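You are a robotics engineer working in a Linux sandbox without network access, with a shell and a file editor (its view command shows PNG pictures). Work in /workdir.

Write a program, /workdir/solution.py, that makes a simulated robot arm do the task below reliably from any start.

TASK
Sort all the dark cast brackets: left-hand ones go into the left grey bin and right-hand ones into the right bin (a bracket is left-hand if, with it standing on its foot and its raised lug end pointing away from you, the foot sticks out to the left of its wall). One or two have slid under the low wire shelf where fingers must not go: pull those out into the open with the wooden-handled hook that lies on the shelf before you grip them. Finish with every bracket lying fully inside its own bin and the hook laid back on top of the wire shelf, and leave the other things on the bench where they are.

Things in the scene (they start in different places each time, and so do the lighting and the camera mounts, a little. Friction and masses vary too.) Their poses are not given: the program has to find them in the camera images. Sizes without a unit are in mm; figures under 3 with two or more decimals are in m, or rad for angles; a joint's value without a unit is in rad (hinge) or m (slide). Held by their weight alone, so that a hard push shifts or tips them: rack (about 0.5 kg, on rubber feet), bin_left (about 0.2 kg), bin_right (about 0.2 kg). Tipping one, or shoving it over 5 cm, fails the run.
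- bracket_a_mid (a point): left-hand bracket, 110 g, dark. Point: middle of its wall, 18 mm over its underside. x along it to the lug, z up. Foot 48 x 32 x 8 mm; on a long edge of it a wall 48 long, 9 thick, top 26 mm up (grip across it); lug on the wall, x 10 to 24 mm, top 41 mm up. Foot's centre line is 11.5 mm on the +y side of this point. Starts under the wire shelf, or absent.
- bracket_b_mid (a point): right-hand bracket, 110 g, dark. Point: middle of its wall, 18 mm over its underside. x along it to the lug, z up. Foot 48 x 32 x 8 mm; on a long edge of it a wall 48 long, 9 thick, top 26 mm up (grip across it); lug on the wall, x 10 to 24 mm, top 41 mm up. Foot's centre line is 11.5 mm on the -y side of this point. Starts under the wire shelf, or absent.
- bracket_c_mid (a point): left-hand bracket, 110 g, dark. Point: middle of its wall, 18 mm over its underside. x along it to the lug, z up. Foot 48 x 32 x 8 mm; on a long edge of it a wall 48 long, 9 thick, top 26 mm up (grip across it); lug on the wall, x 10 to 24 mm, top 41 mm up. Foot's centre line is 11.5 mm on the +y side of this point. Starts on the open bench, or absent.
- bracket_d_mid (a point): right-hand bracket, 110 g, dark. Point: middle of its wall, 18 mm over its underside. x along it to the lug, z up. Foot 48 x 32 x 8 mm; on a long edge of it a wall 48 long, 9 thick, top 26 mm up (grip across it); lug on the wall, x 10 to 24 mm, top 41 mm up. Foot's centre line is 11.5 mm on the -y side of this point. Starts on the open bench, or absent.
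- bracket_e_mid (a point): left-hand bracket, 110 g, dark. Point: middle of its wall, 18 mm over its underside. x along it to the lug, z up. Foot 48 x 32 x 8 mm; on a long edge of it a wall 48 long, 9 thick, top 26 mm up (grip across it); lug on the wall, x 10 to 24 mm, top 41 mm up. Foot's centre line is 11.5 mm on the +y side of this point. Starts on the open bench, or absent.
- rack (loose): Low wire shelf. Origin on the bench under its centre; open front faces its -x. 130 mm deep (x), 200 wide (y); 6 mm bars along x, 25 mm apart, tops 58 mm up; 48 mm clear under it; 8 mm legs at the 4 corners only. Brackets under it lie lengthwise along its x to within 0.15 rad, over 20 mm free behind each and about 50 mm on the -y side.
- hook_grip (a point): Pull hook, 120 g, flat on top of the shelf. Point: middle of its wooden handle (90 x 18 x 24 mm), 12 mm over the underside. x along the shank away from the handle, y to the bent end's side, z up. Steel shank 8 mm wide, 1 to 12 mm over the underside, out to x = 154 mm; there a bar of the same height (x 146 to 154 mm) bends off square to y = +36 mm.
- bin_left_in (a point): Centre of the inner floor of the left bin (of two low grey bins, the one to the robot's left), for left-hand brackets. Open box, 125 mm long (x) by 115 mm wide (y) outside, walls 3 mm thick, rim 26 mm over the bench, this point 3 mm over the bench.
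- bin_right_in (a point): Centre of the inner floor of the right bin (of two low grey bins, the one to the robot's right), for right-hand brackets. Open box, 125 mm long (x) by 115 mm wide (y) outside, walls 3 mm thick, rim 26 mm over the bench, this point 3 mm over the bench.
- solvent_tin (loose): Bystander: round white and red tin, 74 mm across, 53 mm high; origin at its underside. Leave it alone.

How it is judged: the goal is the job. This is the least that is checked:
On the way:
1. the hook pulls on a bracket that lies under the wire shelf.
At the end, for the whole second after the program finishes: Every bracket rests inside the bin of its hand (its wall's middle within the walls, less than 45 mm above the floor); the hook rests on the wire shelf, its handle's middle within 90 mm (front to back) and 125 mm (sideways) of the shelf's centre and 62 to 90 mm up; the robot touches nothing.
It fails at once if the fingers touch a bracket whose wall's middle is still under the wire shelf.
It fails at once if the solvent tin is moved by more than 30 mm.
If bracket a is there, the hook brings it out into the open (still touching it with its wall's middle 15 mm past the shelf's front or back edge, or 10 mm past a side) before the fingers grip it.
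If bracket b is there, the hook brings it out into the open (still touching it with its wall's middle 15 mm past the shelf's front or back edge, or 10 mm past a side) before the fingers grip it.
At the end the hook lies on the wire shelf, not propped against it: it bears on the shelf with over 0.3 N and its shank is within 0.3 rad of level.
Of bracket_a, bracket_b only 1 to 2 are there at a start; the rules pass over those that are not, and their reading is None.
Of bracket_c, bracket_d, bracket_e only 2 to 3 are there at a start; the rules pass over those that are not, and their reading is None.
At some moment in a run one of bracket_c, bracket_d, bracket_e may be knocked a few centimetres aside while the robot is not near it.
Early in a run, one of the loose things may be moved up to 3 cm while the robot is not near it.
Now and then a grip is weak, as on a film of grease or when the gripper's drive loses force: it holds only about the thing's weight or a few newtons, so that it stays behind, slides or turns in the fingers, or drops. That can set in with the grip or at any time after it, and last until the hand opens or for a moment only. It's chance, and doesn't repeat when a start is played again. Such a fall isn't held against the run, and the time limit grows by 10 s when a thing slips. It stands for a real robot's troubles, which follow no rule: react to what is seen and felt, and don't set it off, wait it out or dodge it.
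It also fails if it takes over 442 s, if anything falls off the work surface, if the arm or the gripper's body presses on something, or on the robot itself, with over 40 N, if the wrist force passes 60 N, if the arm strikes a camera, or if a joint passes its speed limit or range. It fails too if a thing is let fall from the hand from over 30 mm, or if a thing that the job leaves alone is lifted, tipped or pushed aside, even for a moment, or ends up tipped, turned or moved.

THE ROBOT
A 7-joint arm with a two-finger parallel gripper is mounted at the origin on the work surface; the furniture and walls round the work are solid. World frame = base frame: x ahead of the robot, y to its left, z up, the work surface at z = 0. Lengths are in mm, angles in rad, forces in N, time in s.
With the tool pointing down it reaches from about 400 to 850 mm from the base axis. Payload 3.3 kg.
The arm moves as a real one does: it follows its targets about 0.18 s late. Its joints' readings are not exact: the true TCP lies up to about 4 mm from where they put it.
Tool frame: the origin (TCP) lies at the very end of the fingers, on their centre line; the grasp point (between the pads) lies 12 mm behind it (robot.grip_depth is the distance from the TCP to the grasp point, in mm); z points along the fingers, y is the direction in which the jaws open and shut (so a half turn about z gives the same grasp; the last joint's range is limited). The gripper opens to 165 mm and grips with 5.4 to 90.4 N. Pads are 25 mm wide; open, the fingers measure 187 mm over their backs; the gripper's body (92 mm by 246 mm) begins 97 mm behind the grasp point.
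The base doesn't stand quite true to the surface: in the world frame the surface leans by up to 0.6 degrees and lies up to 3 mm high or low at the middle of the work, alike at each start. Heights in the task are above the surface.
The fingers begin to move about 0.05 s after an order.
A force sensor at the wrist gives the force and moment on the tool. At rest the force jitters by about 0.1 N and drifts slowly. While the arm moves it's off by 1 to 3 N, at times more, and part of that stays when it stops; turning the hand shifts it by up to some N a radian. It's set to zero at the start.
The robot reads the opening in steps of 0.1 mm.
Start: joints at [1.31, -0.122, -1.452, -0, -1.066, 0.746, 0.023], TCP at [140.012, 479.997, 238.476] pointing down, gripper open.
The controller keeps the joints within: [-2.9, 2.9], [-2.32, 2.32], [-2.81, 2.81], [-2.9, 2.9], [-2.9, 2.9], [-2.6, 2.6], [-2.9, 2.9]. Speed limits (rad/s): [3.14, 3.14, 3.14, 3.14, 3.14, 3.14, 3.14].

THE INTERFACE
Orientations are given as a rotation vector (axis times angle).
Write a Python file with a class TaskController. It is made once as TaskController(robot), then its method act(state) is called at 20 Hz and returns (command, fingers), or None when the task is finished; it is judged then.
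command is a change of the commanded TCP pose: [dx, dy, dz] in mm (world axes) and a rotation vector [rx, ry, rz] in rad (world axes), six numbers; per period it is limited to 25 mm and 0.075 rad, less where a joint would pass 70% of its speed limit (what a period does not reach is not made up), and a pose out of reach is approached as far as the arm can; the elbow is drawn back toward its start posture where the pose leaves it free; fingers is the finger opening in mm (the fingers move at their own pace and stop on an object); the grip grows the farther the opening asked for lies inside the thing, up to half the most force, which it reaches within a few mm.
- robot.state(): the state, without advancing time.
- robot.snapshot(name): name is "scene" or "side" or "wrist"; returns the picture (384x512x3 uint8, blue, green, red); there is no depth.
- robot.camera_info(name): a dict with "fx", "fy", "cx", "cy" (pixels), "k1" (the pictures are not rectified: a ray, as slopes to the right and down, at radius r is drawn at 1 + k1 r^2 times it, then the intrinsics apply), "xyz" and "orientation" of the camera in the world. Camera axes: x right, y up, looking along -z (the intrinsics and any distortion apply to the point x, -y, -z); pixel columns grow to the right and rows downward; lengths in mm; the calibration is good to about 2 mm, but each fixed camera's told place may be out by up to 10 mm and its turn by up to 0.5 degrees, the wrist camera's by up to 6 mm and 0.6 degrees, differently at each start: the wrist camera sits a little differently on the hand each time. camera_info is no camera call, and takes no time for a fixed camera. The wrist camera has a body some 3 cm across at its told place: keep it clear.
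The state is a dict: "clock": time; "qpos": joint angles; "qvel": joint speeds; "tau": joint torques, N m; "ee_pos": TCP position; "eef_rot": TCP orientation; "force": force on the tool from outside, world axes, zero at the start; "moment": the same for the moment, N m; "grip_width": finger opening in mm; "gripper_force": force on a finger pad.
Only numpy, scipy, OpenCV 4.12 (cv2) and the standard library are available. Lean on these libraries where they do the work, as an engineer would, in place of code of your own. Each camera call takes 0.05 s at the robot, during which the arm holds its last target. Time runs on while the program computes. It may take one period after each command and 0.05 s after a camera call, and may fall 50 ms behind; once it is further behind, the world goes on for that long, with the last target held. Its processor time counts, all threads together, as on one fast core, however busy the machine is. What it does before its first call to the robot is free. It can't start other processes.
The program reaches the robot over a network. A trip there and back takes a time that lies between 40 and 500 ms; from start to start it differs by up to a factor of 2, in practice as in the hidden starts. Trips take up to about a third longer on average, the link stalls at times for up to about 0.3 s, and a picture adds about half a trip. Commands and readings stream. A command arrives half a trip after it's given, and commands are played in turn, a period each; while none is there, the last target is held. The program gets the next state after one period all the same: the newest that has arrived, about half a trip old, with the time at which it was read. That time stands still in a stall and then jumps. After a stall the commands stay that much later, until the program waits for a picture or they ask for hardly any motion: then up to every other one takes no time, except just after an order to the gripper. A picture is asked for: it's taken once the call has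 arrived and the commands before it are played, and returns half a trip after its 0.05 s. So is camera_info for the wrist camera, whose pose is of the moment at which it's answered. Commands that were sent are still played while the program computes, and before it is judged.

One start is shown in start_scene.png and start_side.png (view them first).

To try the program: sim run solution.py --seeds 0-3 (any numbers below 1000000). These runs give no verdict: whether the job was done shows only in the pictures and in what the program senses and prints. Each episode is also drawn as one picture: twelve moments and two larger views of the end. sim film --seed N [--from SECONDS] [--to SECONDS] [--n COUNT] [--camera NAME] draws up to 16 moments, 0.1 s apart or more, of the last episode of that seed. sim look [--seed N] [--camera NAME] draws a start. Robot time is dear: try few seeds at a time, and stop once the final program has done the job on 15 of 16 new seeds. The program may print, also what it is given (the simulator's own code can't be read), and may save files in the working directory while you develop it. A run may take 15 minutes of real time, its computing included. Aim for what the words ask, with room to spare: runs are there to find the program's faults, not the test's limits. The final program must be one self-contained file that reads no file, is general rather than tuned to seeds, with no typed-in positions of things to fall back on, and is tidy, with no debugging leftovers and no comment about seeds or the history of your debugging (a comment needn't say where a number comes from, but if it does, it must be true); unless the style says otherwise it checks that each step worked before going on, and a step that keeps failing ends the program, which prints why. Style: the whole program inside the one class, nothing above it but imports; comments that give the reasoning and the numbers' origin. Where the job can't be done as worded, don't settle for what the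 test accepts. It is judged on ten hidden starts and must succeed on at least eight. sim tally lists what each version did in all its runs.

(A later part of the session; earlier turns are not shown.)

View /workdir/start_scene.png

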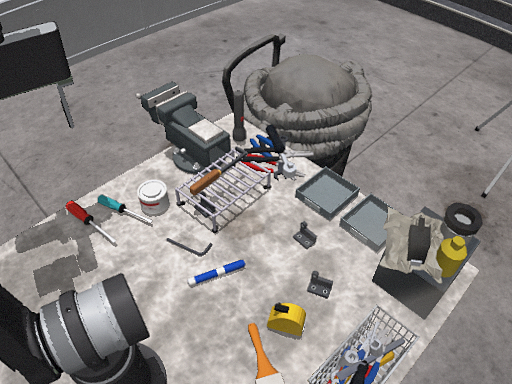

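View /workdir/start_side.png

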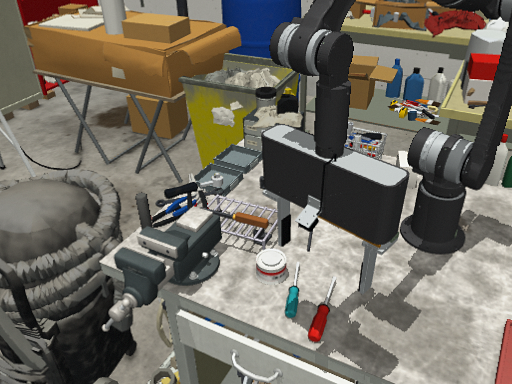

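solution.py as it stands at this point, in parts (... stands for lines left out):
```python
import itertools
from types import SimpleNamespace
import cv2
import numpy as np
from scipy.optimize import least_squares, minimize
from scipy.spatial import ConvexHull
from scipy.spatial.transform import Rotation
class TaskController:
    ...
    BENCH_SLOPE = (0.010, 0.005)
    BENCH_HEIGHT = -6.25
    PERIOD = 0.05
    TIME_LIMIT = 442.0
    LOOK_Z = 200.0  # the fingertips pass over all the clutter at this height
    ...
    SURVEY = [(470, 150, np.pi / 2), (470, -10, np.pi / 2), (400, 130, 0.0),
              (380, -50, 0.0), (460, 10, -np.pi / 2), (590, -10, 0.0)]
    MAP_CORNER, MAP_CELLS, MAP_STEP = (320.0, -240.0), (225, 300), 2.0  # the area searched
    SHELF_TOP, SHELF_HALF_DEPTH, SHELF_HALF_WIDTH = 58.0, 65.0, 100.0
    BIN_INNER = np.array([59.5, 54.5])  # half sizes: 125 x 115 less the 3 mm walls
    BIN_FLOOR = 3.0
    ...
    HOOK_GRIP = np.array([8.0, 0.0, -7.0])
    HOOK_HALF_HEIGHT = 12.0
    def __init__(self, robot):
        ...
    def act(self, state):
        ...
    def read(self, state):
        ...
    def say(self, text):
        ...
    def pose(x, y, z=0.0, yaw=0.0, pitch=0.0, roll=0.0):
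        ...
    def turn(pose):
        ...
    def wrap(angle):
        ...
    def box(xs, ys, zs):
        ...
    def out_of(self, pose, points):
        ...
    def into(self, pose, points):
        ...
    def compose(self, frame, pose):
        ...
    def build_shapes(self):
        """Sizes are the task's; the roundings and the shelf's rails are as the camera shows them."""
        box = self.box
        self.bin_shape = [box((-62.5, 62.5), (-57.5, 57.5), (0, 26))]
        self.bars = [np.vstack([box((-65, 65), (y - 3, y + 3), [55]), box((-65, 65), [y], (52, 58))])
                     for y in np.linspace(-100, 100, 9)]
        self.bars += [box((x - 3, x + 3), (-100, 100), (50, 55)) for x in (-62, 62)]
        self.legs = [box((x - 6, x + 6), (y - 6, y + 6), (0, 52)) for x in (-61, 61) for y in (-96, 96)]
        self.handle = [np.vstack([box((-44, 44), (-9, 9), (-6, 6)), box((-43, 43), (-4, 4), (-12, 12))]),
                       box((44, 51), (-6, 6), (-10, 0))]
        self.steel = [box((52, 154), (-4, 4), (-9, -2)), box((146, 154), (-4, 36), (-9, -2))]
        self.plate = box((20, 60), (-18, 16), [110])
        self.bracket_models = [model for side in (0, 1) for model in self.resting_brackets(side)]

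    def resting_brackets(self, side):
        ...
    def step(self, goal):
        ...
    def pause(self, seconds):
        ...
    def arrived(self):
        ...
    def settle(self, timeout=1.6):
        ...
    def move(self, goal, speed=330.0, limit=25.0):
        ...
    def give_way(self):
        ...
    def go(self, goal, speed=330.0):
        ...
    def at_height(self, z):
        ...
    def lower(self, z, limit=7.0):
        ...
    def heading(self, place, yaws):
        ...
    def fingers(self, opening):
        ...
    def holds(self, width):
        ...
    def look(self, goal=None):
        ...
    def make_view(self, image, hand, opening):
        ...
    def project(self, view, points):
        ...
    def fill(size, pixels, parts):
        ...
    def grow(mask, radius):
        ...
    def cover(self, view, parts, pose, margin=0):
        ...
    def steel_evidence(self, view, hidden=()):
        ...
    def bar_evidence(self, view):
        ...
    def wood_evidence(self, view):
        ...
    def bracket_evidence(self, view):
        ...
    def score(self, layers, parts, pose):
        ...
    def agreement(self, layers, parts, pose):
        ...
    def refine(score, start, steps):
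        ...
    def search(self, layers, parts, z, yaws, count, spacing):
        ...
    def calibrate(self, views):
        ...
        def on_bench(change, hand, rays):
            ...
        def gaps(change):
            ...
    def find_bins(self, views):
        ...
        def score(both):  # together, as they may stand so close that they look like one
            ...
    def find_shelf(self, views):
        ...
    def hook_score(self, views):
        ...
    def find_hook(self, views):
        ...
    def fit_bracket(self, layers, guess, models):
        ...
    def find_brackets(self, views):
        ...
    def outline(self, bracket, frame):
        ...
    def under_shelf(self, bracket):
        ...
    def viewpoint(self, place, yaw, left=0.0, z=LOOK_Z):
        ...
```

```bash
cd /workdir; cat > dev/off.py <<'E'
import sys,pickle,time; sys.path.insert(0,'.')
import numpy as np, cv2
from solution import TaskController as T
np.set_printoptions(precision=2,suppress=True,linewidth=160)
if not hasattr(T,'run'): T.run=lambda s:None
def load(f):
    D=pickle.load(open(f,'rb'))[0]; W=[d for d in D if d['name']=='wrist']
    class Rb:
        def camera_info(s,n): return W[0]['c']
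        def state(s): return W[0]['st']
    t=T(Rb()); return t,W
def mk(t,W):
    V=[]
    for d in W: t.read(d['st']); V.append(t.make_view(d['im'],t.hand,d['st']['grip_width']))
    return V
def draw(t,v,things,k=2):
    im=np.clip(v.image*np.where(v.clear,1.5,.9)[...,None],0,255).astype(np.uint8); im=cv2.resize(im,None,fx=k,fy=k,interpolation=cv2.INTER_CUBIC)
    for parts,pose,col in things:
        if pose is None: continue
        for p in parts:
            px=(t.project(v,t.out_of(pose,p))+.5)*k-.5
            cv2.polylines(im,[cv2.convexHull(np.round(px*16).astype(np.int32))],True,col,1,cv2.LINE_AA,4)
    return im
def sheet(ims,n=2,f='m.png'):
    ims=list(ims)
    while len(ims)%n: ims.append(ims[0]*0)
    cv2.imwrite(f,np.vstack([np.hstack(ims[i:i+n]) for i in range(0,len(ims),n)]))
def scene(t,B=()):
    return [(t.bars+t.legs,t.shelf,(0,255,0)),(t.handle+t.steel,t.hook,(255,0,255))]+[(t.bin_shape,b,(0,255,255)) for b in t.bins or []]+[(b.model.parts,b.pose,(0,0,255)) for b in B]
class tm:
    def __init__(s,n): s.n=n
    def __enter__(s): s.t=time.process_time()
    def __exit__(s,*a): print('   [%s %.2fs]'%(s.n,time.process_time()-s.t))
E
cat > dev/t1.py <<'E'
from off import *
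for f,ids,o in (('data/b.pkl',[0,1,2,3,4,5],'m2.png'),('data/a2.pkl',[1,2,7,8,9,11],'m.png')):
    t,W=load(f); m0=t.mount_pos; r0=t.mount_rot
    with tm('cal'): V=t.calibrate(mk(t,[W[i] for i in ids]))
    print(m0,t.mount_pos-m0,(t.mount_rot*r0.inv()).as_rotvec()*1000,t.bench_blue)
    with tm('bins'): t.find_bins(V)
    print(t.bins)
    with tm('shelf'): t.find_shelf(V)
    print(t.shelf)
    with tm('hook'): t.find_hook(V)
    print(t.hook)
    with tm('br'): B=t.find_brackets(V)
    for b in B: print(b.pose,b.model.side,np.array([b.contrast,b.inside,b.around,b.lead]),t.under_shelf(b))
    sheet([draw(t,v,scene(t,B)) for v in V],2,o)
    v=V[0]
    for px in ([(83,194),(219,194)] if 'b.' in f else [(82,195),(213,195)]):
        s=(np.array(px)-(253.3,185.2))/425.5; s*=1+.1046*(s@s); d=t.mount_rot.apply([s[0],-s[1],-1]); print('plate',[t.mount_pos+d/d[2]*(z-t.mount_pos[2]) for z in (80,110,140)])
E
PYTHONPATH=dev python3 dev/t1.py
```

View /workdir/m.png

```text
Traceback (most recent call last):
  File "/workdir/dev/t1.py", line 1, in <module>
    from off import *
  File "/workdir/dev/off.py", line 2, in <module>
    import numpy as np, cv2
ModuleNotFoundError: No module named 'cv2'
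```

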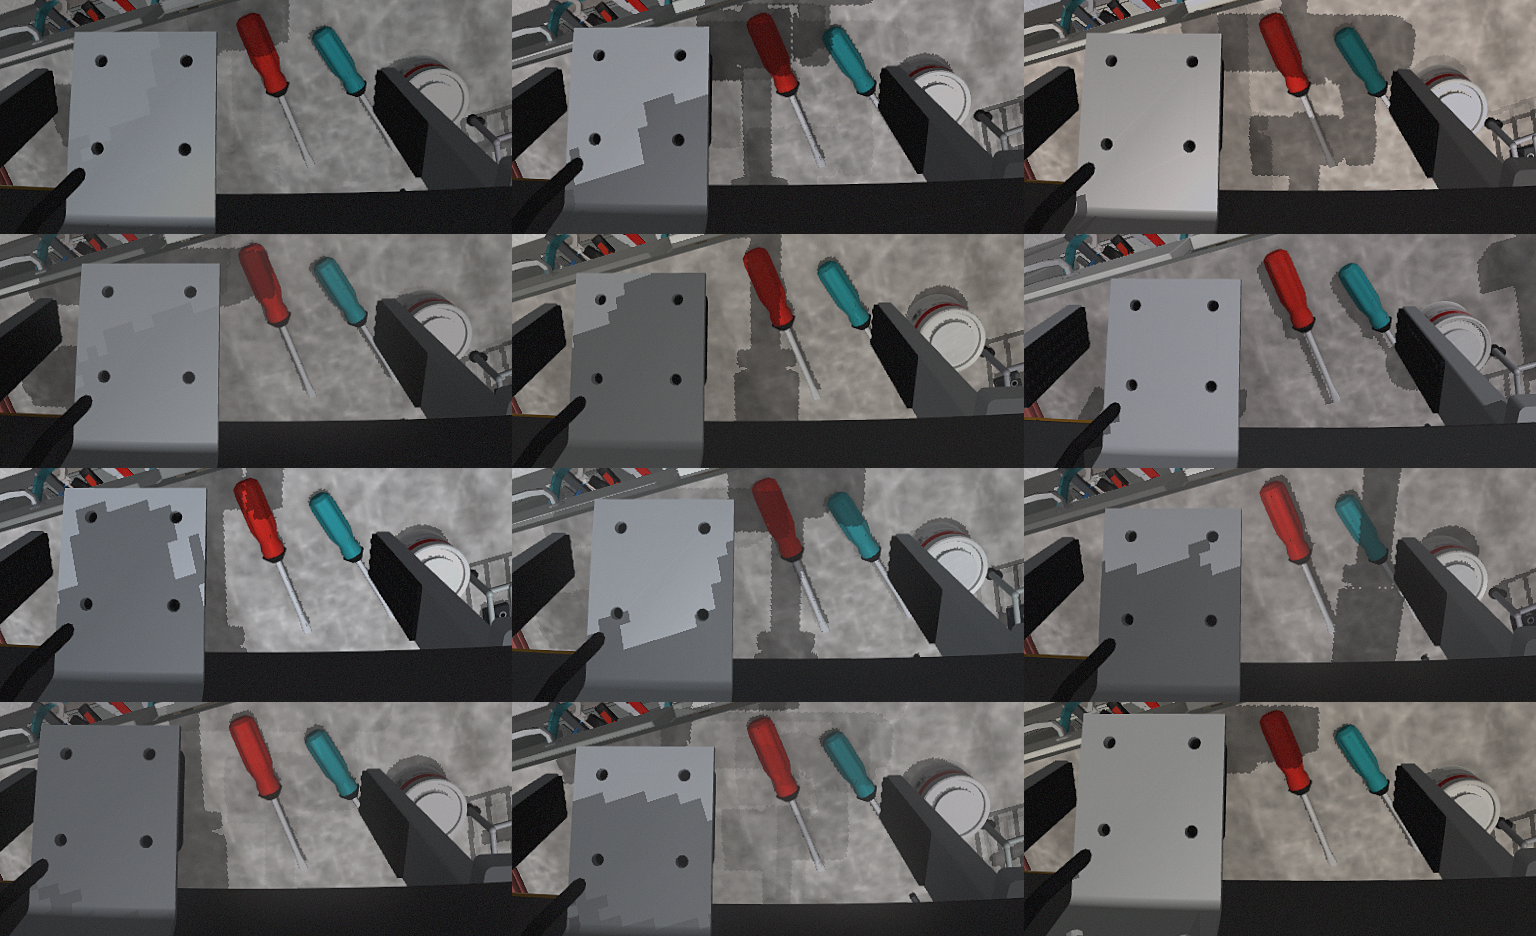

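```bash
cd /workdir; python3 dev/t1.py
```

View /workdir/m.png

```text
   [cal 1.46s]
[ 81.02 -23.43 208.71] [ 0.5   4.24 -3.58] [-7.05 -7.71 -1.59] -0.005422407295554876
   [bins 0.36s]
[array([647.62,  35.53,   0.  ,  -0.03,   0.  ,   0.  ]), array([652.14, -98.01,   0.  ,  -0.03,   0.  ,   0.  ])]
   [shelf 1.57s]
[467.43 212.61   0.     1.54   0.     0.  ]
   [hook 1.86s]
[409.77 227.83  70.     0.04   0.     0.  ]
   [br 0.64s]
[494.58 -19.82   0.     0.91   0.     0.  ] 1 [ 1.53  0.55 -0.97  0.  ] False
plate [array([48.01, 32.46, 80.  ]), array([ 56.04,  20.08, 110.  ]), array([ 64.07,   7.69, 140.  ])]
plate [array([47.9 , -9.65, 80.  ]), array([ 55.96, -11.94, 110.  ]), array([ 64.01, -14.23, 140.  ])]
   [cal 1.09s]
[ 81.02 -23.43 208.7 ] [ 3.76  1.38 -1.07] [ 7.06 -0.66  7.16] -0.035845644772052765
   [bins 0.28s]
[array([659.11,  34.22,   0.  ,  -0.  ,   0.  ,   0.  ]), array([653.99, -97.97,   0.  ,   0.04,   0.  ,   0.  ])]
   [shelf 1.76s]
[461.88 214.85   0.     1.56   0.     0.  ]
   [hook 1.23s]
[407.77 220.56  70.     6.06   0.     0.  ]
   [br 0.77s]
[435.27  59.46   0.     0.08   0.     0.  ] 0 [ 1.71  0.73 -1.    0.04] False
[ 406.45 -124.      0.     -2.45    0.      0.  ] 0 [ 1.68  0.79 -1.    0.01] False
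[498.96 -23.04   0.     2.61   0.     0.  ] 1 [ 1.64  0.74 -1.    0.03] False
[491.29 316.9    0.     3.09   0.     0.  ] 1 [ 1.3   0.93 -0.4   0.01] False
[536.5  317.05   0.     0.02   0.     0.  ] 0 [ 1.29  0.95 -0.47  0.01] False
plate [array([48.64, 32.91, 80.  ]), array([ 57.14,  19.99, 110.  ]), array([ 65.63,   7.07, 140.  ])]
plate [array([49.06, -8.91, 80.  ]), array([ 57.46, -12.  , 110.  ]), array([ 65.86, -15.09, 140.  ])]
```

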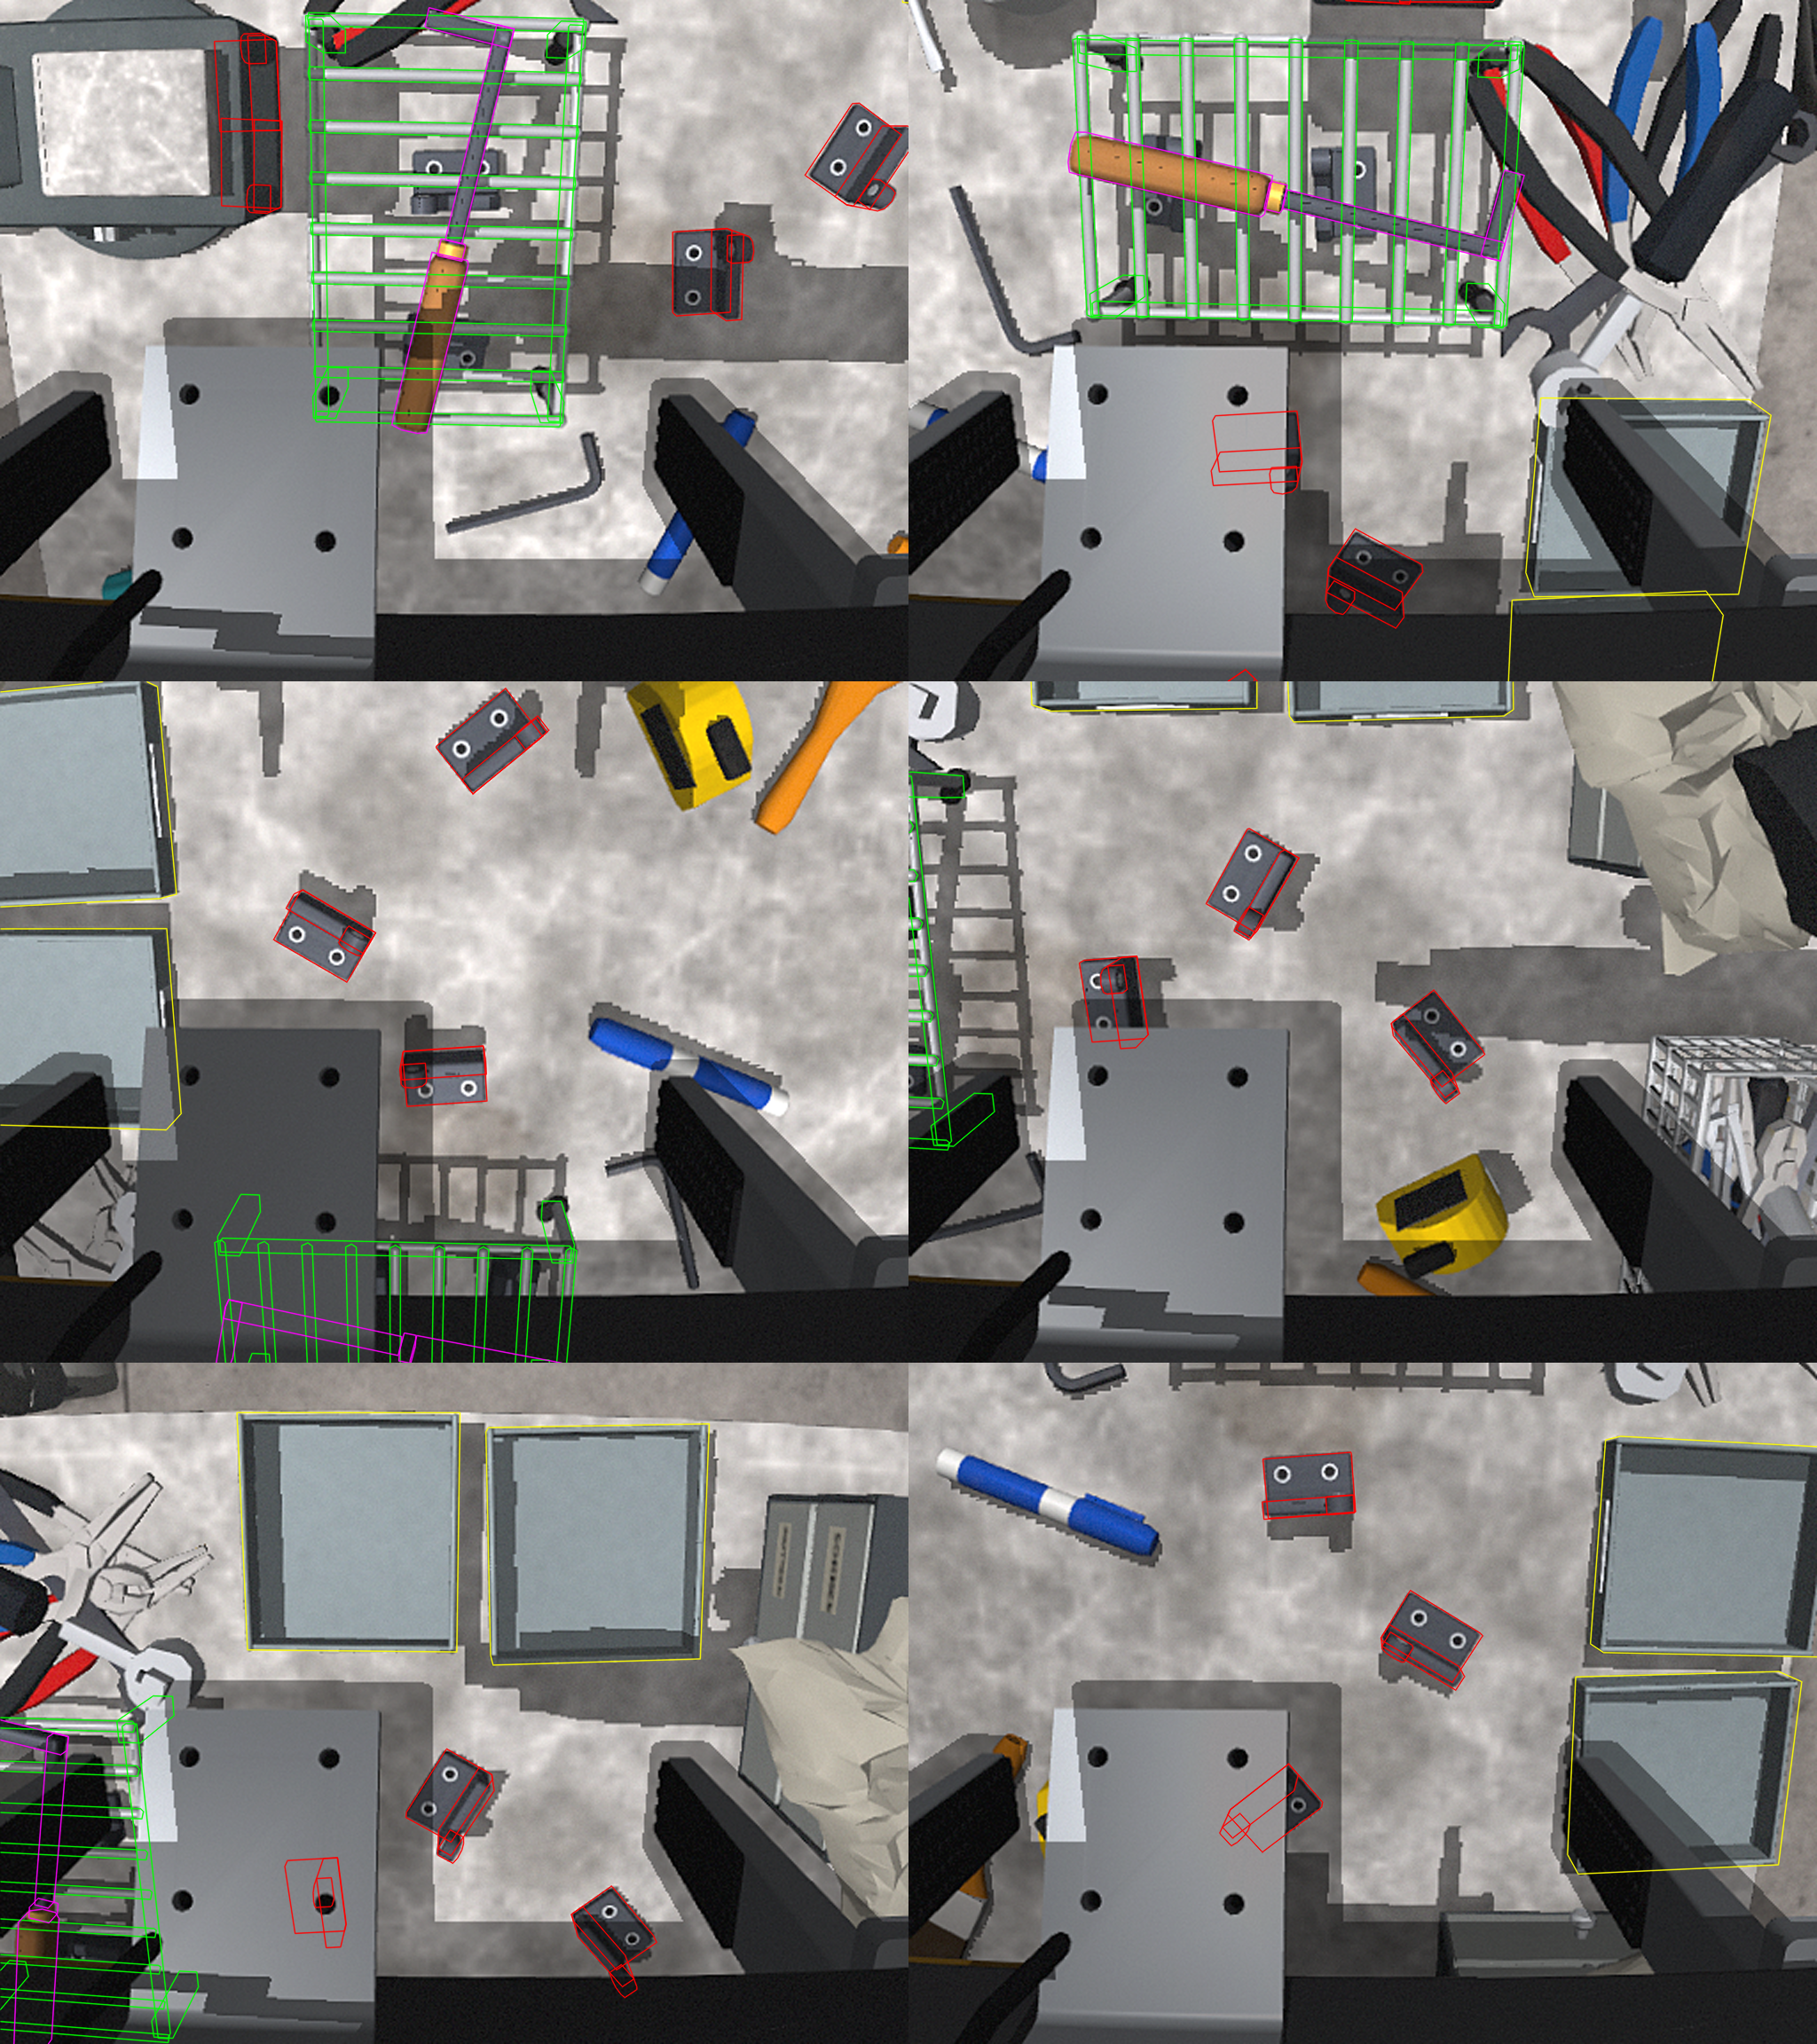

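```bash
cd /workdir; sed -i 's/self.plate = box((20, 60), (-18, 16), \[110\])/self.plate = box((10, 57), (-12.5, 20.5), [110])/' solution.py; cat > dev/t2.py <<'E'
from off import *
ims=[];crops=[]
for f,ids in (('data/b.pkl',[0,1,2,3,4,5]),('data/a2.pkl',[1,2,7,8,9,11])):
    t,W=load(f); V=t.calibrate(mk(t,[W[i] for i in ids])); t.find_bins(V); t.find_shelf(V); t.find_hook(V); B=t.find_brackets(V)
    for v in V[:3]+V[4:5]:
        ims.append(cv2.applyColorMap(np.clip(v.blue*800+60,0,255).astype(np.uint8),cv2.COLORMAP_TURBO)); ims.append((t.bracket_evidence(v)[1][...,None].repeat(3,2)*127+128).astype(np.uint8))
    b=B[0]
    for v in V:
        g=np.indices((240,240)).reshape(2,-1).T/4-30
        px=t.project(v,t.out_of(b.pose,np.c_[g,np.full(len(g),8.)])).astype(np.float32).reshape(240,240,2)
        c=cv2.remap(v.image,px,None,cv2.INTER_CUBIC); c[::20,::20]=(0,255,0); c[120,120]=(0,0,255); crops.append(c)
sheet(ims,4); sheet([cv2.resize(c,None,fx=1.3,fy=1.3) for c in crops],6,'m2.png')
E
python3 dev/t2.py
```

View /workdir/m.png

View /workdir/m2.png

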